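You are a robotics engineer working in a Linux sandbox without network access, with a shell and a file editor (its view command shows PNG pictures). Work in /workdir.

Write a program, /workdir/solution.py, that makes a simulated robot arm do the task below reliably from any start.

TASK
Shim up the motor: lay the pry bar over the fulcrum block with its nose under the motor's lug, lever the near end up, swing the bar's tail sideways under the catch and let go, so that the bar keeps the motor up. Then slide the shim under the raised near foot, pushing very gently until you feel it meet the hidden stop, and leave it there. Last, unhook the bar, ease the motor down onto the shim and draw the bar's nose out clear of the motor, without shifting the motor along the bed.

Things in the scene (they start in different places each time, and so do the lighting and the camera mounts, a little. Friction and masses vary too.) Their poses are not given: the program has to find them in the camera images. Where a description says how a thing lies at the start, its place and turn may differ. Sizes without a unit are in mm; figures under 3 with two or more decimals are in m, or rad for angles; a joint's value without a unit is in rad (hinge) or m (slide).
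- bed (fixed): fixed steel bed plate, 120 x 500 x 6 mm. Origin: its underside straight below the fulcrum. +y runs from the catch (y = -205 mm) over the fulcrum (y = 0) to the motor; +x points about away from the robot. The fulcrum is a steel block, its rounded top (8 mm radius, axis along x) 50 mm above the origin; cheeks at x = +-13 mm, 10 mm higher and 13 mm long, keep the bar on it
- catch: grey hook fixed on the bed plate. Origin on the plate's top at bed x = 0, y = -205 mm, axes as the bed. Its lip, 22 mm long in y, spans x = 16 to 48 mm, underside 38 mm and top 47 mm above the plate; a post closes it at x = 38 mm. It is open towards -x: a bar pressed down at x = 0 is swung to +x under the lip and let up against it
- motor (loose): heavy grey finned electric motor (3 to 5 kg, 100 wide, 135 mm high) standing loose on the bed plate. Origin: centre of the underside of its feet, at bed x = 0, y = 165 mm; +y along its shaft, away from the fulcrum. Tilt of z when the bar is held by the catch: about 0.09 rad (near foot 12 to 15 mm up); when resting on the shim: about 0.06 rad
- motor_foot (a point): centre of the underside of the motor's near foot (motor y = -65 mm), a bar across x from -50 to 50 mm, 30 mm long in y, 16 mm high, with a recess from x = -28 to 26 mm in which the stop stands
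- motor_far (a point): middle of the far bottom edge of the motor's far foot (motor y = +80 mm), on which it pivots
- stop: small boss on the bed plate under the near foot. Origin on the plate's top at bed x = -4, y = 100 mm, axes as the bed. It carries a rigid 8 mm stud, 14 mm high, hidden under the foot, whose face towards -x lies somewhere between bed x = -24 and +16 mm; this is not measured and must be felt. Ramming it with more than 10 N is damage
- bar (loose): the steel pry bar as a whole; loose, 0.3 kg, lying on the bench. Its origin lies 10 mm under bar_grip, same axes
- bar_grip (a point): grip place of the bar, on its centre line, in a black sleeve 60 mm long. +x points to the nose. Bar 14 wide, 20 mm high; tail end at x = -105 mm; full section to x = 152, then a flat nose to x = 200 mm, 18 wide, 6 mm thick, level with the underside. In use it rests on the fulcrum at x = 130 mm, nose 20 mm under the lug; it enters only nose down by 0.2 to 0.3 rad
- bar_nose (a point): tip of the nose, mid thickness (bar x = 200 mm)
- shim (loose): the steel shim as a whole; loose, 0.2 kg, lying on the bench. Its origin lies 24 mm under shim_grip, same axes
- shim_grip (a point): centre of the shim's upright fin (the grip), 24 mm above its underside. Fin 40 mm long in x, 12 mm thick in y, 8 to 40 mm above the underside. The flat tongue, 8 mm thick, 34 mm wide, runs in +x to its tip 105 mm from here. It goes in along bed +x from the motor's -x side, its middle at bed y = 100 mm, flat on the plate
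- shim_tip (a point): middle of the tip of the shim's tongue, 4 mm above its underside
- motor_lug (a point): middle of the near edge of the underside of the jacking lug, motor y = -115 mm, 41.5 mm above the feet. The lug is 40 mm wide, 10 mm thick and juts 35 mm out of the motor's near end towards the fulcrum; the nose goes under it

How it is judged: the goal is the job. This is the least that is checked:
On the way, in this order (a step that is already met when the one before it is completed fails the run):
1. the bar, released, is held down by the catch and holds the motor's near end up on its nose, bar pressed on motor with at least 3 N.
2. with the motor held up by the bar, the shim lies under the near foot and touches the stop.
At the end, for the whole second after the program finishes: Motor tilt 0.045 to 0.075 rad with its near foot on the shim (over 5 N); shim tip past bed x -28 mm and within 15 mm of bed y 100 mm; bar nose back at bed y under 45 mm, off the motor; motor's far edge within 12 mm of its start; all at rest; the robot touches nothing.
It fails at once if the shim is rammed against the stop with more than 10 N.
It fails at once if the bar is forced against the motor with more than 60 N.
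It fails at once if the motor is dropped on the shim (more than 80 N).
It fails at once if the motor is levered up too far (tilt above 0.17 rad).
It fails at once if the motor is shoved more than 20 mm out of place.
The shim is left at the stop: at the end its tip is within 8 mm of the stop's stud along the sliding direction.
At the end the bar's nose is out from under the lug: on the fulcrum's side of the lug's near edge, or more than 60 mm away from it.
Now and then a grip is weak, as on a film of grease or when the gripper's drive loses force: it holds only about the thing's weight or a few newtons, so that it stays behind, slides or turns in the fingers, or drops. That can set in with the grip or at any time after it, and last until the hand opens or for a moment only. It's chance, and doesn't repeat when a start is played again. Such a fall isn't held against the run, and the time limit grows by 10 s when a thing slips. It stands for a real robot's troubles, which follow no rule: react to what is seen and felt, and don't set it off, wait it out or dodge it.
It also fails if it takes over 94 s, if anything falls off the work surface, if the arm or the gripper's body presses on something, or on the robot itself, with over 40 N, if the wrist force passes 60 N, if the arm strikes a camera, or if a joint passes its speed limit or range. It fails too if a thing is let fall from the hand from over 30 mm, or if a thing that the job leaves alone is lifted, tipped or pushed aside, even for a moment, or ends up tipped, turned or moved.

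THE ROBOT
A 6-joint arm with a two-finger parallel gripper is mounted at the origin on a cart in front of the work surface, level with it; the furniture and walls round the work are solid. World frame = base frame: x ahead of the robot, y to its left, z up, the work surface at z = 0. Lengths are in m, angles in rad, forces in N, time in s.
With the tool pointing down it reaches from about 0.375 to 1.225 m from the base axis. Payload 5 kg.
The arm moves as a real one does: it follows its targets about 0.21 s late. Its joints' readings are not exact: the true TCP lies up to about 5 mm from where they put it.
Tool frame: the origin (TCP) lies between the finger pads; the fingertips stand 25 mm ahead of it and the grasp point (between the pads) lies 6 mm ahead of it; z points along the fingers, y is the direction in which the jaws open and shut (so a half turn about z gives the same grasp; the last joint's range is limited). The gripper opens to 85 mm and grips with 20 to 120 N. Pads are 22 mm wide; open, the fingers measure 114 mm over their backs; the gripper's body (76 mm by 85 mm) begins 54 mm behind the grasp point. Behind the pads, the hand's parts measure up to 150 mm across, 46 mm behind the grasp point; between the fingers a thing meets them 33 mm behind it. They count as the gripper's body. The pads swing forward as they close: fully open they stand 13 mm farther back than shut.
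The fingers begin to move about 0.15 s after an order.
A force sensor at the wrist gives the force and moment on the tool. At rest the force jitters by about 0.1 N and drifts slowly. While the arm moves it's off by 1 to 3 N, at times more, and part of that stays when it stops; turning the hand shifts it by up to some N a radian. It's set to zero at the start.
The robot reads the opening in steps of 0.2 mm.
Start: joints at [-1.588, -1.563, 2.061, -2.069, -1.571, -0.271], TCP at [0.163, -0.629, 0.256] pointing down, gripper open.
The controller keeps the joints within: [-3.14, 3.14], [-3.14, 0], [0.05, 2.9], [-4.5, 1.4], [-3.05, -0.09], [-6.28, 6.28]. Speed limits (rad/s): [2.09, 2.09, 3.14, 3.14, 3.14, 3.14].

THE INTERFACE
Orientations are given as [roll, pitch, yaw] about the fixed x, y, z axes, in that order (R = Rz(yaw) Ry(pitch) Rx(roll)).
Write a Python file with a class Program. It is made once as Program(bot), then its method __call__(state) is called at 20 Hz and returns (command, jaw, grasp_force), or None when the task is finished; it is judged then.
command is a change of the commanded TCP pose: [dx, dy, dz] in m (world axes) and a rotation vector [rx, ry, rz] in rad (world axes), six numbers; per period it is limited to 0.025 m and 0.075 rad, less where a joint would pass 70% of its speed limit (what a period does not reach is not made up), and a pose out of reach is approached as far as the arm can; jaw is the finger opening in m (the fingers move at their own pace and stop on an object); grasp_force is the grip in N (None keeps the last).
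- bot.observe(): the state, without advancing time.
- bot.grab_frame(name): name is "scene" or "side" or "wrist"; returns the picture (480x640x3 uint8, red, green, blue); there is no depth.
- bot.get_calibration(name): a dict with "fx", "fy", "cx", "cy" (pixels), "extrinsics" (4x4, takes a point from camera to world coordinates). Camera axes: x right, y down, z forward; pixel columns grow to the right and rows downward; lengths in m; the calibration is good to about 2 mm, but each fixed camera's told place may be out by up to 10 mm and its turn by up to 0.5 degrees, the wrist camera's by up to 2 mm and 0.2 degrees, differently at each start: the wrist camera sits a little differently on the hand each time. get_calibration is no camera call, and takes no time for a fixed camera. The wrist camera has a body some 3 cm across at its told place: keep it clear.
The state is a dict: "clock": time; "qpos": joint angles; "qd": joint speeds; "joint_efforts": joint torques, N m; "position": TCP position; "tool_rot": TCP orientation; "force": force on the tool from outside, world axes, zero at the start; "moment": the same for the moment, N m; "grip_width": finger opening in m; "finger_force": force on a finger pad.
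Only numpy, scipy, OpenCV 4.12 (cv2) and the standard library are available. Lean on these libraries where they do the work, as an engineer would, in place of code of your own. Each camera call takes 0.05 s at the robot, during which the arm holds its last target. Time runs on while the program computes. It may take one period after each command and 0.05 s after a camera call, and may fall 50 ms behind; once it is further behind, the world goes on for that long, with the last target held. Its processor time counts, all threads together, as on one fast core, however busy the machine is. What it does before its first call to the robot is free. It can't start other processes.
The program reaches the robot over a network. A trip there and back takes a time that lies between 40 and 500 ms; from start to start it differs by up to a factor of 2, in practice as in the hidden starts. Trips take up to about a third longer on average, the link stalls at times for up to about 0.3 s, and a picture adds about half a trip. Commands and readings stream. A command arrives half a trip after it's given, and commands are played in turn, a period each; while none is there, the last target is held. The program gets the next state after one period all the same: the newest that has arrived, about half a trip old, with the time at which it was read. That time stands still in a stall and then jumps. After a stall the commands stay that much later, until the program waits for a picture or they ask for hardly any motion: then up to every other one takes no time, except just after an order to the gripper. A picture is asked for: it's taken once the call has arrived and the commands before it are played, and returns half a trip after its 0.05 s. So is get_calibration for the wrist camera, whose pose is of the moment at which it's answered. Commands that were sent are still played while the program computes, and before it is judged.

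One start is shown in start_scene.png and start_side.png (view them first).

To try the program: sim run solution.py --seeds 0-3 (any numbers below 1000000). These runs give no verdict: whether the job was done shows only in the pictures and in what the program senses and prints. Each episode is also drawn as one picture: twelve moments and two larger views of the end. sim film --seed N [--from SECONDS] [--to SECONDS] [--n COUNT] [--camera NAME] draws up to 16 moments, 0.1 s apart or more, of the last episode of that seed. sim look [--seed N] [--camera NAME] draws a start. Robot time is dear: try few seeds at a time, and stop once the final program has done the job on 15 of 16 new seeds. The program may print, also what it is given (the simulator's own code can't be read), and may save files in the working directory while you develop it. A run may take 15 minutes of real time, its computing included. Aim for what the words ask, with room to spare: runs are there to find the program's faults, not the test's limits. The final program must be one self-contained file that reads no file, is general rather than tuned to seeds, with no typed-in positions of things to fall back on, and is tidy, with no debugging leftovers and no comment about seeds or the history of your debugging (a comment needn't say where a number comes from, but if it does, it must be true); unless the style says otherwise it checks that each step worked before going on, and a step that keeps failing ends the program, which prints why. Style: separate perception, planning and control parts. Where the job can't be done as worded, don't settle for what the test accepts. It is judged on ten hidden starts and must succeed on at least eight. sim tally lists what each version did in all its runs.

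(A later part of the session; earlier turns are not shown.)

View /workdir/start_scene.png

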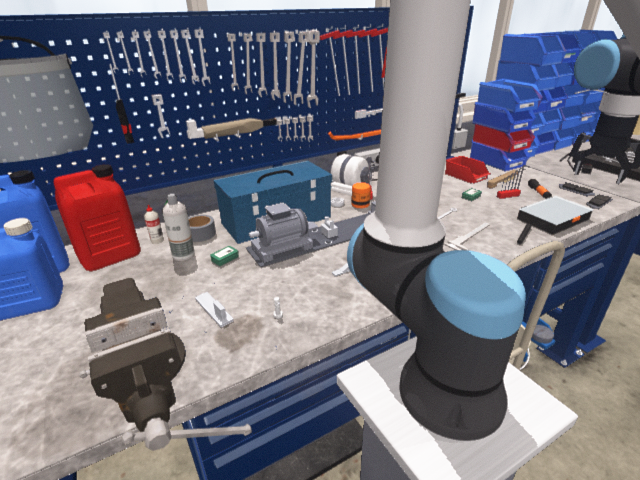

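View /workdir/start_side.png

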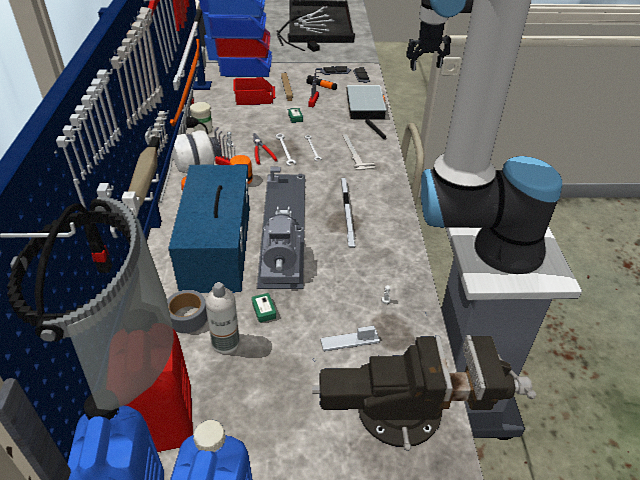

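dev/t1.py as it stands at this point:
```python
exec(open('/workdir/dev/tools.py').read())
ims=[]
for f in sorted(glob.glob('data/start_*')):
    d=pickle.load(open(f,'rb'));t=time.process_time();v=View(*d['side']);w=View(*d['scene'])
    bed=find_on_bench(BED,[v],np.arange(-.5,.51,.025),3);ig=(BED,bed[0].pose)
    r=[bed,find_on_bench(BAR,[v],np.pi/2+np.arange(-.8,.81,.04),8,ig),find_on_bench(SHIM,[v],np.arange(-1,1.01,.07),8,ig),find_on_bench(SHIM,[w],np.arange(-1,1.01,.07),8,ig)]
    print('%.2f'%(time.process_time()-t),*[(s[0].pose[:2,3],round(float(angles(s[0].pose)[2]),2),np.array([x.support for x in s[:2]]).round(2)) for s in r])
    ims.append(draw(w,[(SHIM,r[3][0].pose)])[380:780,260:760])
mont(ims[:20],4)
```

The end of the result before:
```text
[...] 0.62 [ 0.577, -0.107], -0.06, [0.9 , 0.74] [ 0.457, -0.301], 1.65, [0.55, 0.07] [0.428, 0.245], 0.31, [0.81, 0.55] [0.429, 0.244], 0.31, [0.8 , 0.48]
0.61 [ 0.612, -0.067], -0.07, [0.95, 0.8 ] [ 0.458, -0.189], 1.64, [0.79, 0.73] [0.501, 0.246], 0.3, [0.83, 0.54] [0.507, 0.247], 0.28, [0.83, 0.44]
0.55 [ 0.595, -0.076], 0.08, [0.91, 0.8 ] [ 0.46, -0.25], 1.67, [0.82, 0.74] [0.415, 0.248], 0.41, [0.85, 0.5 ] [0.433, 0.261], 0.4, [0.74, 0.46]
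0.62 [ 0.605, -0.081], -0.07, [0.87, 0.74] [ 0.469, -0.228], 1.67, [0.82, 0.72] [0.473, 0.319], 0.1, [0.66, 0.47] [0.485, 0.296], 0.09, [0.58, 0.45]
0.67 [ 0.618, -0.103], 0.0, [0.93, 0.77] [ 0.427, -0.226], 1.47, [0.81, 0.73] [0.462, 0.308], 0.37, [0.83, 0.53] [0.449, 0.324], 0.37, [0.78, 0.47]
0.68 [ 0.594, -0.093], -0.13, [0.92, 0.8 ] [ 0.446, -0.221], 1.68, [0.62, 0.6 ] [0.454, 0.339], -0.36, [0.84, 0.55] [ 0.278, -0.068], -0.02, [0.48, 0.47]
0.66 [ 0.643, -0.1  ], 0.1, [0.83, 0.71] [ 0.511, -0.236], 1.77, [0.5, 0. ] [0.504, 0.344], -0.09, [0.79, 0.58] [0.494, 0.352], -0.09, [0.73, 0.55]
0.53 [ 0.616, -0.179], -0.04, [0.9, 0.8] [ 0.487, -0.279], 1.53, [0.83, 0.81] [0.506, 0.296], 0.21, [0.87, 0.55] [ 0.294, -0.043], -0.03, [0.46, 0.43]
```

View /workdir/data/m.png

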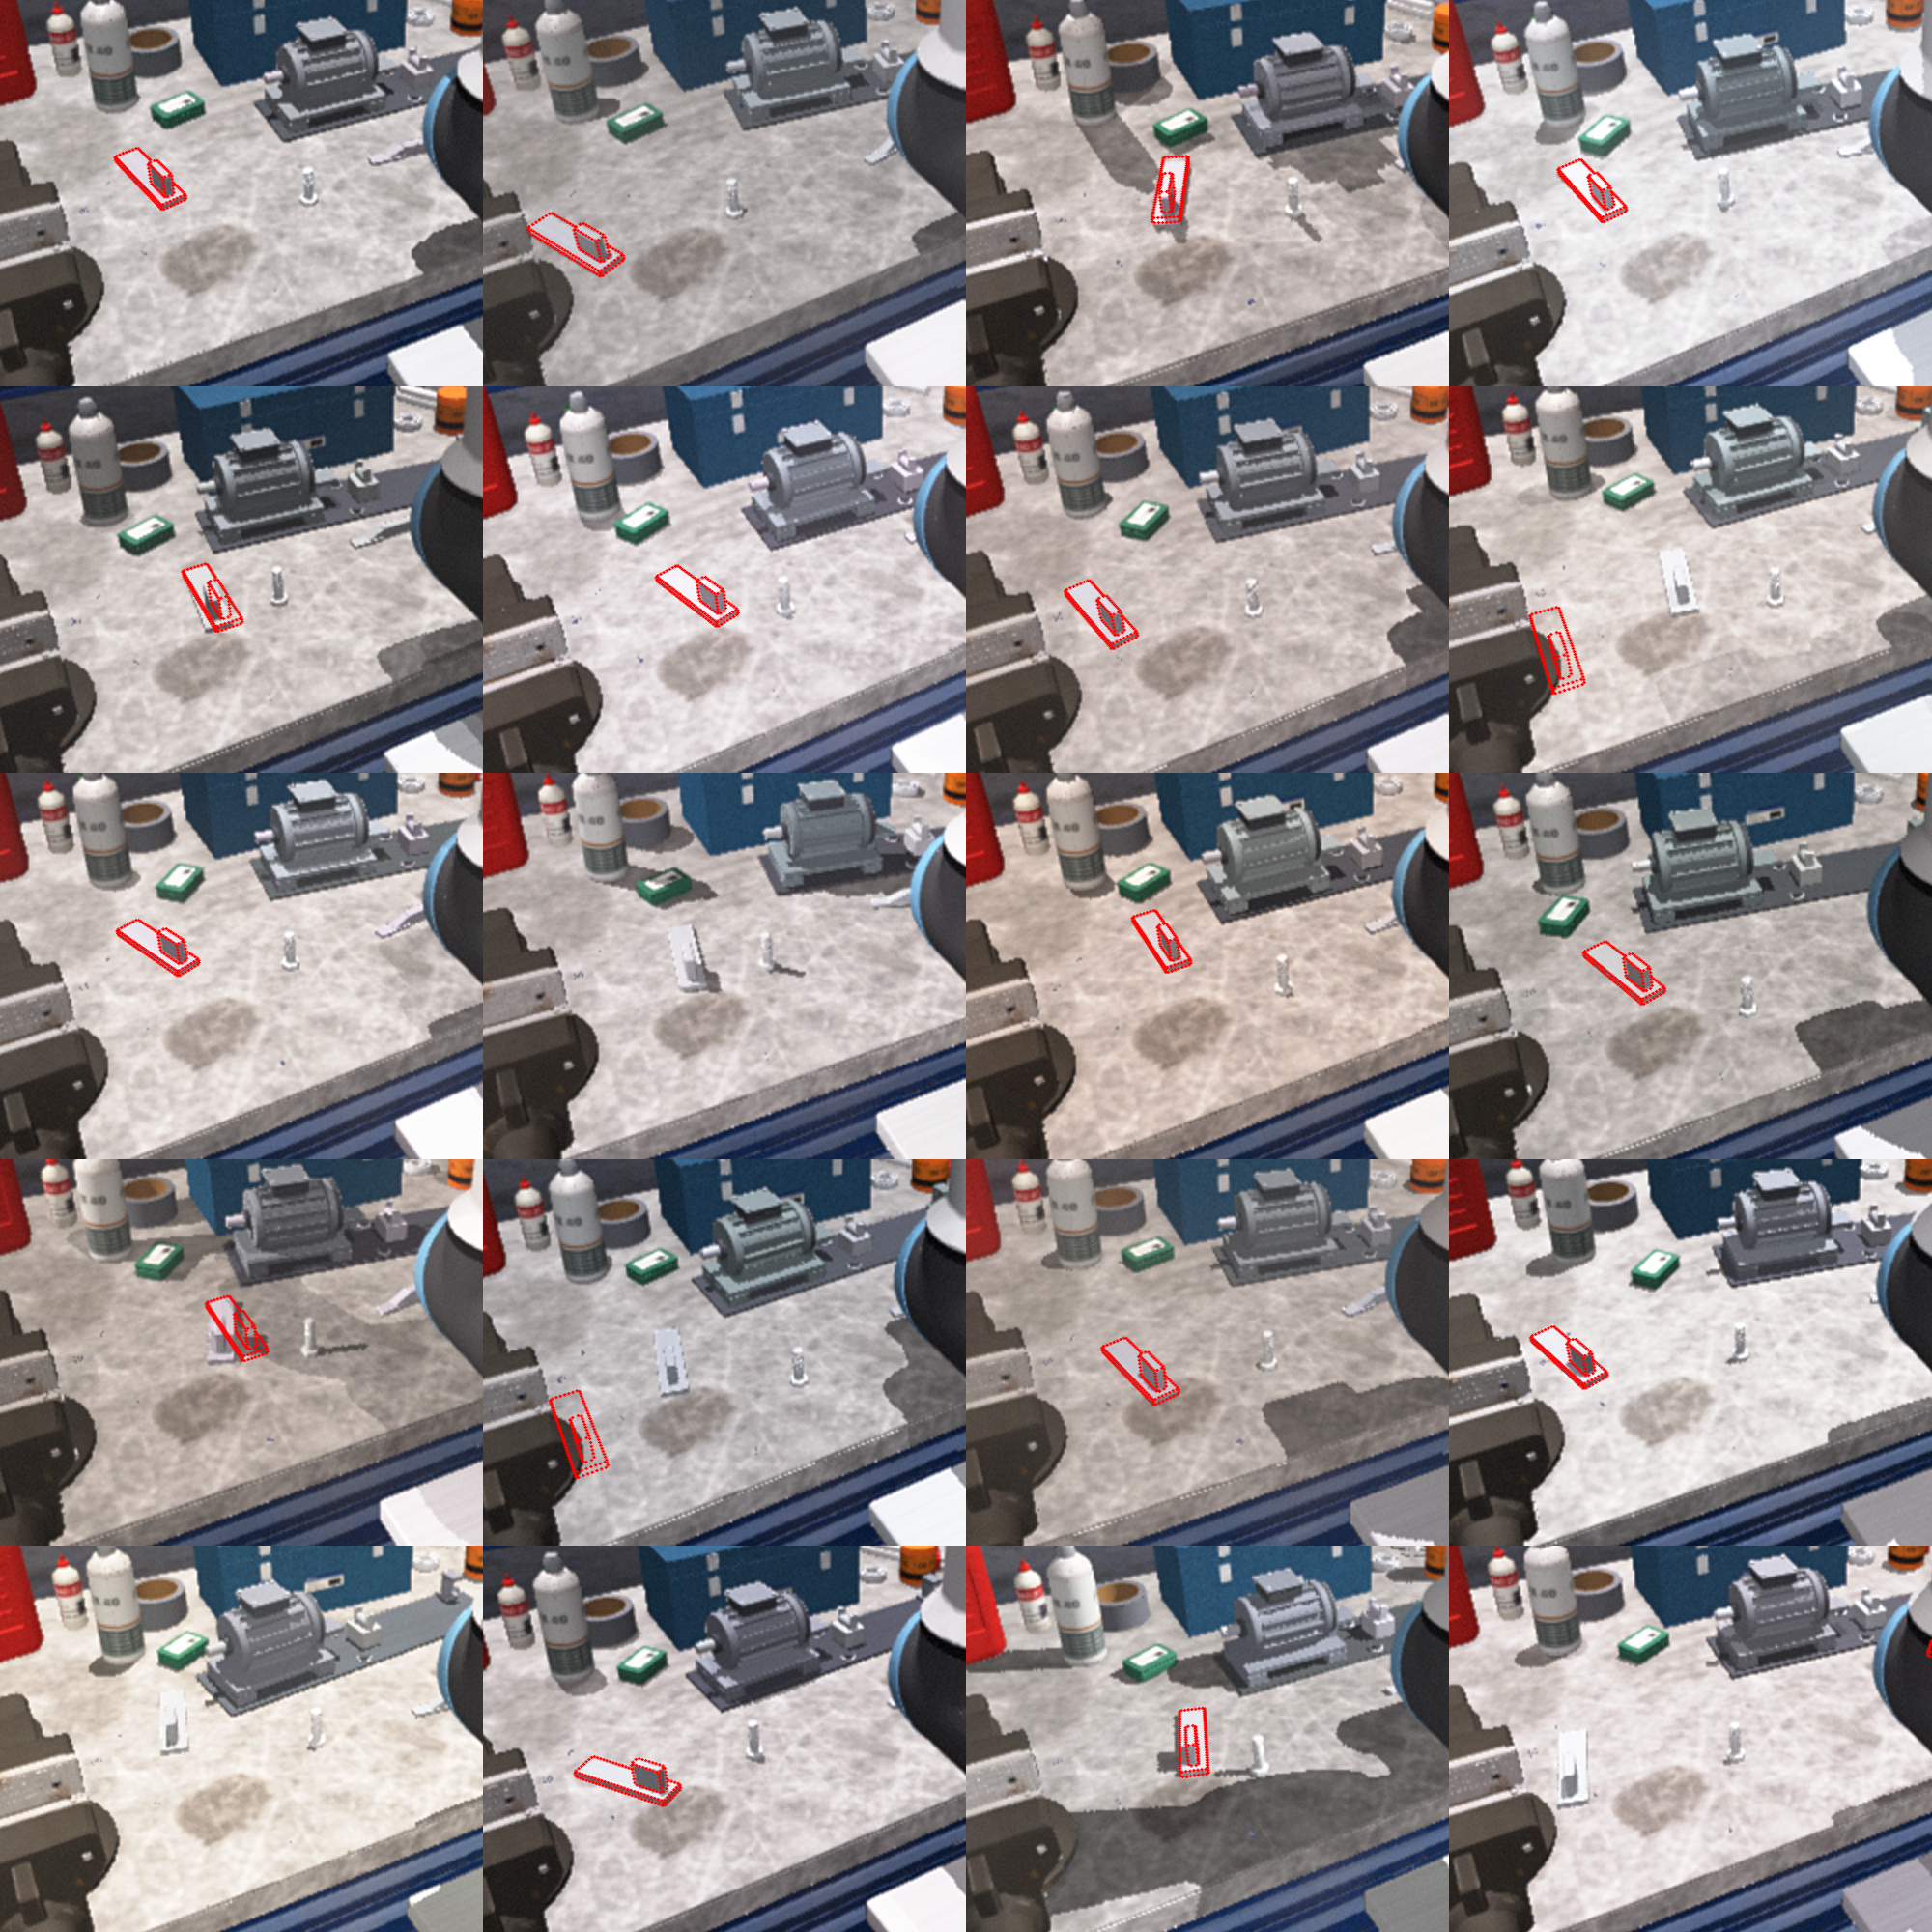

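```bash
cd /workdir; cat > dev/c_plan.py <<'E'


# ======================================================================================
# Planning
# ======================================================================================

Leg = namedtuple("Leg", "pose speed")      # a straight stretch of a path, and its speed in m/s

FAST, BRISK, CAREFUL = 0.40, 0.15, 0.05

# Pitches of the bar on the fulcrum; positive is nose down.
PITCH_ENTER = 0.28       # the nose passes under the lug
PITCH_BITE = 0.17        # the nose meets the lug of the standing motor
PITCH_FREE = 0.08        # the nose is clear of the lug of the shimmed motor
PITCH_CAUGHT = -0.135    # the tail lies against the lip of the catch
PITCH_PRESSED = -0.163   # the tail is midway between the lip and the plate
PITCH_LAID = -0.181      # the tail lies on the plate
SWING = 0.112            # turn of the bar that brings its tail under the lip
SIDESTEP = 3 * MM        # play between the cheeks that is used so that the nose swings less
DRAW = 38 * MM           # how far the bar is drawn back for its nose to be clear of the lug


def hand_over(x, height, lean=0.0):
    """Tool pose in a thing's frame: jaws across the thing, camera towards its -x end."""
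    return pose((x, 0, height), roll=np.pi, pitch=lean, yaw=np.pi)


def level(T, z):
    """The pose at height z that has T's place and heading, and no tilt."""
    return pose((T[0, 3], T[1, 3], z), yaw=angles(T)[2])


def raised(T, dz):
    return shift(z=dz) @ T


def bar_on_fulcrum(bed, pitch, swung=0.0, drawn=0.0, lift=0.0):
    """Pose of the bar over the fulcrum; `swung` runs from 0 (straight) to 1 (under the catch).

    As the motor tilts, its lug moves away from the fulcrum. The bar is fed after it, so that
    the nose doesn't drag the motor along the bed.
    """
    feed = np.interp(-pitch, [-PITCH_BITE, 0.0, 0.17], [-1.5 * MM, 2 * MM, 8.5 * MM])
    axis = bed @ pose((SIDESTEP * swung, 0, 42 * MM), pitch=pitch, yaw=np.pi / 2 + SWING * swung)
    return axis @ shift(-130 * MM + feed - drawn, 0, 8 * MM + lift)


def shim_on_plate(bed, tip_x, lift=0.0):
    """Pose of the shim on its way under the near foot, with its tip at bed x = tip_x."""
    return bed @ shift(tip_x - 105 * MM, 100 * MM, 6 * MM + lift)


def trajectory(start, legs, blend):
    """Tool poses, one for each period, along the legs; starts, ends and corners take `blend` s."""
    origin = Rotation.from_matrix(start[:3, :3])
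    knots, times = [np.r_[start[:3, 3], 0, 0, 0]], [0.0]
    for leg in legs:
        knots.append(np.r_[leg.pose[:3, 3], turn_between(start, leg.pose)])
        change = knots[-1] - knots[-2]
        turn_rate = min(1.1, leg.speed / 0.12)
        times.append(times[-1] + max(np.linalg.norm(change[:3]) / leg.speed,
                                     np.linalg.norm(change[3:]) / turn_rate, 1e-4))
    window = max(1, round(blend / PERIOD))
    ticks = np.arange(2 - window, np.ceil(times[-1] / PERIOD) + window) * PERIOD
    path = np.transpose([np.convolve(np.interp(ticks, times, column), np.ones(window) / window, "valid")
                         for column in np.transpose(knots)])
    poses = np.tile(np.eye(4), (len(path), 1, 1))
    poses[:, :3, :3] = (Rotation.from_rotvec(path[:, 3:]) * origin).as_matrix()
    poses[:, :3, 3] = path[:, :3]
    return poses
E
cat > dev/d_ctrl.py <<'E'


# ======================================================================================
# Control
# ======================================================================================

class Trouble(Exception):
    """A step didn't go as planned."""


class Arm:
    """The robot. Its actions are generators that yield one command for each period."""

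    def __init__(self, bot):
        self.bot = bot
        self.lens = bot.get_calibration("wrist")
        self.state = bot.observe()
        self.target = self.tool
        self.mount = inverse(self.tool) @ np.array(self.lens["extrinsics"])
        self.jaw, self.squeeze = 0.085, 40.0
        self.backlog = 0        # periods for which the link has stalled and not yet caught up
        self.fresh = True

    @property
    def tool(self):
        return tool_pose(self.state)

    @property
    def force(self):
        return np.asarray(self.state["force"], float)

    @property
    def clock(self):
        return self.state["clock"]

    @property
    def opening(self):
        return self.state["grip_width"]

    def update(self, state):
        self.fresh = state["clock"] > self.clock
        self.backlog = max(self.backlog - 1, 0) if self.fresh else self.backlog + 1
        self.state = state

    def look(self, camera="wrist"):
        picture = self.bot.grab_frame(camera)
        if camera != "wrist":
            return View(picture, self.bot.get_calibration(camera))
        state = self.bot.observe()
        tool = tool_pose(state)
        return View(picture, {**self.lens, "extrinsics": tool @ self.mount}, (tool, state["grip_width"]))

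    def step(self, target=None):
        target = self.target if target is None else target
        change = np.r_[target[:3, 3] - self.target[:3, 3], turn_between(self.target, target)]
        self.target = target
        yield change, self.jaw, self.squeeze

    def wait(self, seconds):
        """Hold still; returns the mean force."""
        forces = []
        while len(forces) < round(seconds / PERIOD):
            yield from self.step()
            if not self.backlog:
                forces.append(self.force)
        return np.mean(forces, axis=0)

    def settle(self):
        """Wait until the arm has caught up with its target, or has stopped short of it."""
        yield from self.wait(0.25)
        for _ in range(20):
            gap = np.linalg.norm(self.target[:3, 3] - self.state["position"])
            if gap < 0.4 * MM or np.abs(self.state["qd"]).max() < 0.006:
                break
            yield from self.wait(PERIOD)

    def move(self, *legs, until=None, limit=20.0, blend=0.3, settle=True):
        """Follow the legs. Returns True, and heads back to where the arm was, once `until()` holds.

        A force that has changed by more than `limit` backs the arm off and raises Trouble.
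        """
        before, trail = self.force, deque([self.tool], maxlen=3)
        path = deque(trajectory(self.target, legs, blend))
        path.extend([path[-1]] * (5 if settle else 0))
        while path:
            yield from self.step(None if self.backlog else path.popleft())
            if not self.fresh:
                continue
            trail.append(self.tool)
            if np.linalg.norm(self.force - before) > limit:
                force = self.force - before
                yield from self.head_for(trail[0])
                raise Trouble(f"the hand met an unexpected force of {force.round(1)} N")
            if until is not None and until():
                yield from self.head_for(trail[-2])
                return True
        for _ in range(10 if settle else 0):
            if np.linalg.norm(self.target[:3, 3] - self.state["position"]) < 0.5 * MM:
                break
            yield from self.wait(PERIOD)
        return False

    def head_for(self, target):
        for T in trajectory(self.target, [Leg(target, FAST)], blend=0):
            yield from self.step(T)

    def set_jaw(self, opening, squeeze=None):
        """Order the fingers, and wait until they have stopped."""
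        self.jaw, self.squeeze = opening, squeeze or self.squeeze
        yield from self.wait(0.3)
        for _ in range(15):
            before = self.opening
            yield from self.wait(0.1)
            if abs(self.opening - before) < 0.3 * MM:
                break
E
cat > dev/e_exp.py <<'E'

def fmt(T): return '%s %s'%((T[:3,3]*1e3).round(1),angles(T).round(3))
class Job:
    def __init__(s,arm): s.arm=arm
    def inhand(s,shape,grip,tag):
        v=s.arm.look(); r=fit(shape,[v],v.hand[0]@inverse(grip),(.005,.003,.003,0,.05,.02),reaches=(10,6,4,3,2,2))
        print('%.1f'%s.arm.clock,tag,fmt(grip@inverse(v.hand[0])@r.pose),round(r.support,2),s.arm.force.round(1),s.arm.opening,s.arm.state['finger_force']); return r,v
    def run(s):
        arm=s.arm
        side,scene=arm.look('side'),arm.look('scene')
        bed=find_on_bench(BED,[side],np.arange(-.5,.51,.025),3)[0].pose;ig=(BED,bed)
        bar=find_on_bench(BAR,[side],np.pi/2+np.arange(-.8,.81,.04),8,ig)[0].pose
        shim=find_on_bench(SHIM,[side,scene],np.arange(-1,1.01,.07),8,ig)[0].pose
        print(fmt(bed),fmt(bar),fmt(shim))
        yield from arm.move(Leg(bed@pose(yaw=np.pi/2)@hand_over(-.11,.21),FAST))
        v1=arm.look()
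        yield from arm.move(Leg(bar@hand_over(.01,.19),FAST))
        v2=arm.look()
        r=find_near(BED,[v1,v2],[bed],.04,.06,(.01,.01,.005,.002,.002,.05));bed=r.pose;print(fmt(bed),r.support)
        z=bed[2,3]
        r=find_near(BAR,[v2,v1],[level(bar,z)],.04,.12,(.01,.01,.0003,0,0,.05));bar=r.pose;print(fmt(bar),r.support,arm.clock)
        bar=level(bar,z);bed=level(bed,z)
        grip=hand_over(0,.028);arm.jaw=.04
        yield from arm.move(Leg(raised(bar@grip,.03),FAST),Leg(bar@grip,.1))
        yield from arm.set_jaw(0,60)
        r,v=s.inhand(BAR,grip,'grasped')
        d=(grip@inverse(v.hand[0])@r.pose)[:3,3]
        grip=shift(0,-d[1])@grip
        yield from arm.move(Leg(raised(arm.target,.02),BRISK))
        s.inhand(BAR,grip,'lifted')
        B=lambda *a,**k:bar_on_fulcrum(bed,*a,**k)@grip
        above=raised(B(PITCH_ENTER,drawn=DRAW),.02)
        yield from arm.move(Leg(shift(*bed[:3,0]*-.09)@above,.25),Leg(above,BRISK))
        s.inhand(BAR,grip,'above')
        yield from arm.move(Leg(B(PITCH_ENTER,drawn=DRAW-.005,lift=.0025),CAREFUL),Leg(B(PITCH_ENTER,lift=.0025),CAREFUL),limit=10)
        s.inhand(BAR,grip,'in')
        yield from arm.move(*[Leg(B(p),.04) for p in np.linspace(PITCH_BITE,PITCH_PRESSED,8)],limit=40)
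        s.inhand(BAR,grip,'pressed');arm.look('side');arm.look('scene')
        yield from arm.move(Leg(B(PITCH_PRESSED,1),.025),limit=30)
        s.inhand(BAR,grip,'swung')
        f=arm.force[2]
        print((yield from arm.move(Leg(B(PITCH_CAUGHT+.015,1),.004),until=lambda:arm.force[2]<0,limit=40)))
        yield from arm.wait(.3)
        s.inhand(BAR,grip,'up')
        yield from arm.set_jaw(.04)
        s.inhand(BAR,grip,'released');caught=arm.target
        yield from arm.move(Leg(raised(arm.target,.06),BRISK),Leg(bed@pose(yaw=np.pi/2)@hand_over(-.11,.21),FAST))
        arm.jaw=.085;yield from arm.wait(.5);arm.look();arm.look('side');arm.look('scene')
        yield from arm.move(Leg(shim@hand_over(.03,.22),FAST))
        v=arm.look();r=find_near(SHIM,[v],[level(shim,z)],.05,.2,(.01,.01,0,0,0,.05));shim=r.pose;print(fmt(shim),r.support,arm.clock)
        sg=hand_over(-.007,.037,.1);arm.jaw=.04
        yield from arm.move(Leg(raised(shim@sg,.04),FAST),Leg(shim@sg,.1))
        yield from arm.set_jaw(.016,20)
        for w in np.arange(.014,.008,-.0004):
            arm.jaw=w;yield from arm.wait(.3);print('jaw',round(w*1e3,1),arm.opening,arm.state['finger_force'],arm.force.round(1))
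        yield from arm.set_jaw(0,20)
        s.inhand(SHIM,sg,'shim')
        S=lambda *a:shim_on_plate(bed,*a)@sg
        yield from arm.move(Leg(raised(arm.target,.085),.25),Leg(S(-.075,.08),FAST),Leg(S(-.068,.0015),BRISK))
        s.inhand(SHIM,sg,'shim at')
        yield from arm.move(Leg(S(-.032,.0015),.03),limit=8)
        s.inhand(SHIM,sg,'shim in');arm.look('side');arm.look('scene')
        f=yield from arm.wait(.3)
        print((yield from arm.move(Leg(S(.022,.0015),.002),until=lambda:(f-arm.force)@bed[:3,0]>1.2)),fmt(inverse(bed)@arm.tool@inverse(sg)@shift(.105)),arm.clock)
        t=arm.target
        yield from arm.step(shift(*bed[:3,0]*-.002)@t)
        yield from arm.wait(.5)
        yield from arm.move(Leg(t,.004))
        yield from arm.set_jaw(.04)
        s.inhand(SHIM,sg,'shim left')
        yield from arm.move(Leg(raised(arm.target,.06),BRISK));arm.look()
        yield from arm.move(Leg(raised(arm.target,.06),FAST),Leg(raised(caught,.1),FAST),Leg(raised(caught,.03),FAST),Leg(caught,.1))
        yield from arm.set_jaw(0,60)
        s.inhand(BAR,grip,'regrasp')
        yield from arm.move(Leg(B(PITCH_PRESSED,1),.02),limit=40)
        s.inhand(BAR,grip,'pressed')
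        yield from arm.move(Leg(B(PITCH_PRESSED),.025),limit=30)
        s.inhand(BAR,grip,'unswung')
        yield from arm.move(*[Leg(B(p),.02) for p in np.linspace(PITCH_PRESSED,PITCH_FREE,8)],limit=40)
        s.inhand(BAR,grip,'eased')
        yield from arm.move(Leg(B(PITCH_FREE,lift=.002),CAREFUL),Leg(B(PITCH_FREE,drawn=DRAW,lift=.002),CAREFUL),Leg(B(PITCH_LAID,drawn=DRAW+.005,lift=.0015),CAREFUL))
        s.inhand(BAR,grip,'laid')
        yield from arm.set_jaw(.04)
        yield from arm.move(Leg(raised(arm.target,.06),BRISK),Leg(bed@pose(yaw=np.pi/2)@hand_over(-.06,.21),FAST))
        yield from arm.set_jaw(.085);arm.look();arm.look('side');arm.look('scene')

class Program:
    def __init__(self, bot):
        self.arm = Arm(bot)
        self.steps = Job(self.arm).run()

    def __call__(self, state):
        self.arm.update(state)
        return next(self.steps, None)
E
cat > dev/z_log.py <<'E'

import pickle
_P=Program;_look=Arm.look
class Program(_P):
    def __init__(s,bot):
        name='%d'%(bot.get_calibration('side')['extrinsics'][0][3]*1e7);print('log',name)
        s.f=f=open('/workdir/data/log_%s.pkl'%name,'wb')
        def look(a,camera='wrist'):
            v=_look(a,camera);pickle.dump(('view',a.clock,camera,v.picture,dict(fx=v.focal[0],fy=v.focal[1],cx=v.centre[0],cy=v.centre[1],extrinsics=v.camera),v.hand),f);f.flush();return v
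        Arm.look=look
        super().__init__(bot)
    def __call__(s,st):
        r=super().__call__(st);pickle.dump(('st',st,s.arm.target,s.arm.jaw),s.f);s.f.flush();return r
E
cat >> dev/tools.py <<'E'
import os,sys
def load(name=None):
    f=open('/workdir/data/log_%s.pkl'%name if name else max(glob.glob('/workdir/data/log_*'),key=os.path.getmtime),'rb');S=[];V=[]
    try:
        while 1:
            r=pickle.load(f)
            if r[0]=='st':S.append(r[1:])
            else: v=View(*r[3:]);v.t=r[1];v.name=r[2];V.append(v)
    except EOFError: return S,V
def trace(S,a,b,n=1):
    for st,T,j in [s for s in S if a<=s[0]['clock']<=b][::n]: print('%.2f'%st['clock'],(st['position']*1e3).round(2),((T[:3,3]-st['position'])*1e3).round(2),'p%.3f'%st['tool_rot'][1],'F',st['force'].round(1),'M',st['moment'].round(2),'%.1f %.1f'%(st['grip_width']*1e3,st['finger_force']))
def pics(V,n=4,k=.75):
    mont([cv2.putText(cv2.resize(v.picture[...,::-1],None,fx=k,fy=k,interpolation=cv2.INTER_AREA),'%.1f'%v.t,(5,20),0,.7,(0,255,255),2) for v in V],n)
E
cat dev/{a_head,b_perc,c_plan,d_ctrl,e_exp,z_log}.py > dev/exp.py; sim run dev/exp.py --seeds 0; python3 -c "
exec(open('dev/tools.py').read());S,V=load();pics(V[2:],5,.6)"
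```

View /workdir/data/m.png

```text
seed 0: stopped at 10.85 s: the program stopped with an error, or used up its computing time (10.85 s, 0.55 s of it while the program computed)
  peaks (forces smoothed over 0.04 s; joint_speed as a share of its limit): {'wrist_N': 17.55, 'joint_speed': 0.34}
  printed:
    Traceback (most recent call last):
      File "/workdir/dev/exp.py", line 655, in __call__
        r=super().__call__(st);pickle.dump(('st',st,s.arm.target,s.arm.jaw),s.f);s.f.flush();return r
      File "/workdir/dev/exp.py", line 642, in __call__
        return next(self.steps, None)
      File "/workdir/dev/exp.py", line 583, in run
        yield from arm.move(Leg(B(PITCH_ENTER,drawn=DRAW-.005,lift=.0025),CAREFUL),Leg(B(PITCH_ENTER,lift=.0025),CAREFUL),limit=10)
      File "/workdir/dev/exp.py", line 526, in move
        raise Trouble(f"the hand met an unexpected force of {force.round(1)} N")
    program.Trouble: the hand met an unexpected force of [-3.3 -8.2  5.2] N
    log 5628638
    [ 600.4 -132.7   -0. ] [ 0.     0.    -0.135] [ 459.2 -178.9   -0. ] [-0.    -0.     1.797] [415.9 360.7  -0. ] [-0.     0.     0.435]
    [ 6.057e+02 -1.531e+02  5.000e-01] [-0.    -0.001 -0.137] 0.6000137060496306
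    [ 461.8 -195.3    0. ] [ 0.    -0.     1.792] 0.5746787531961635 4.4167
    6.5 grasped [0.2 0.4 2.8] [-0.    -0.009 -0.006] 0.56 [-4.4  3.8 13.1] 0.012556000000000001 58.44577610492706
    7.5 lifted [0.1 0.4 1.4] [-0.     0.01   0.002] 0.54 [-0.   0.1 -3.2] 0.012556000000000001 58.46719443798065
    9.9 above [-0.3 -2.1  0.4] [ 0.     0.02  -0.034] 0.16 [-7.1  2.5 -4.3] 0.012556000000000001 97.98796470277011
seed 0 drawn, picture: /workdir/pics/film_74_0.png
1 run
```

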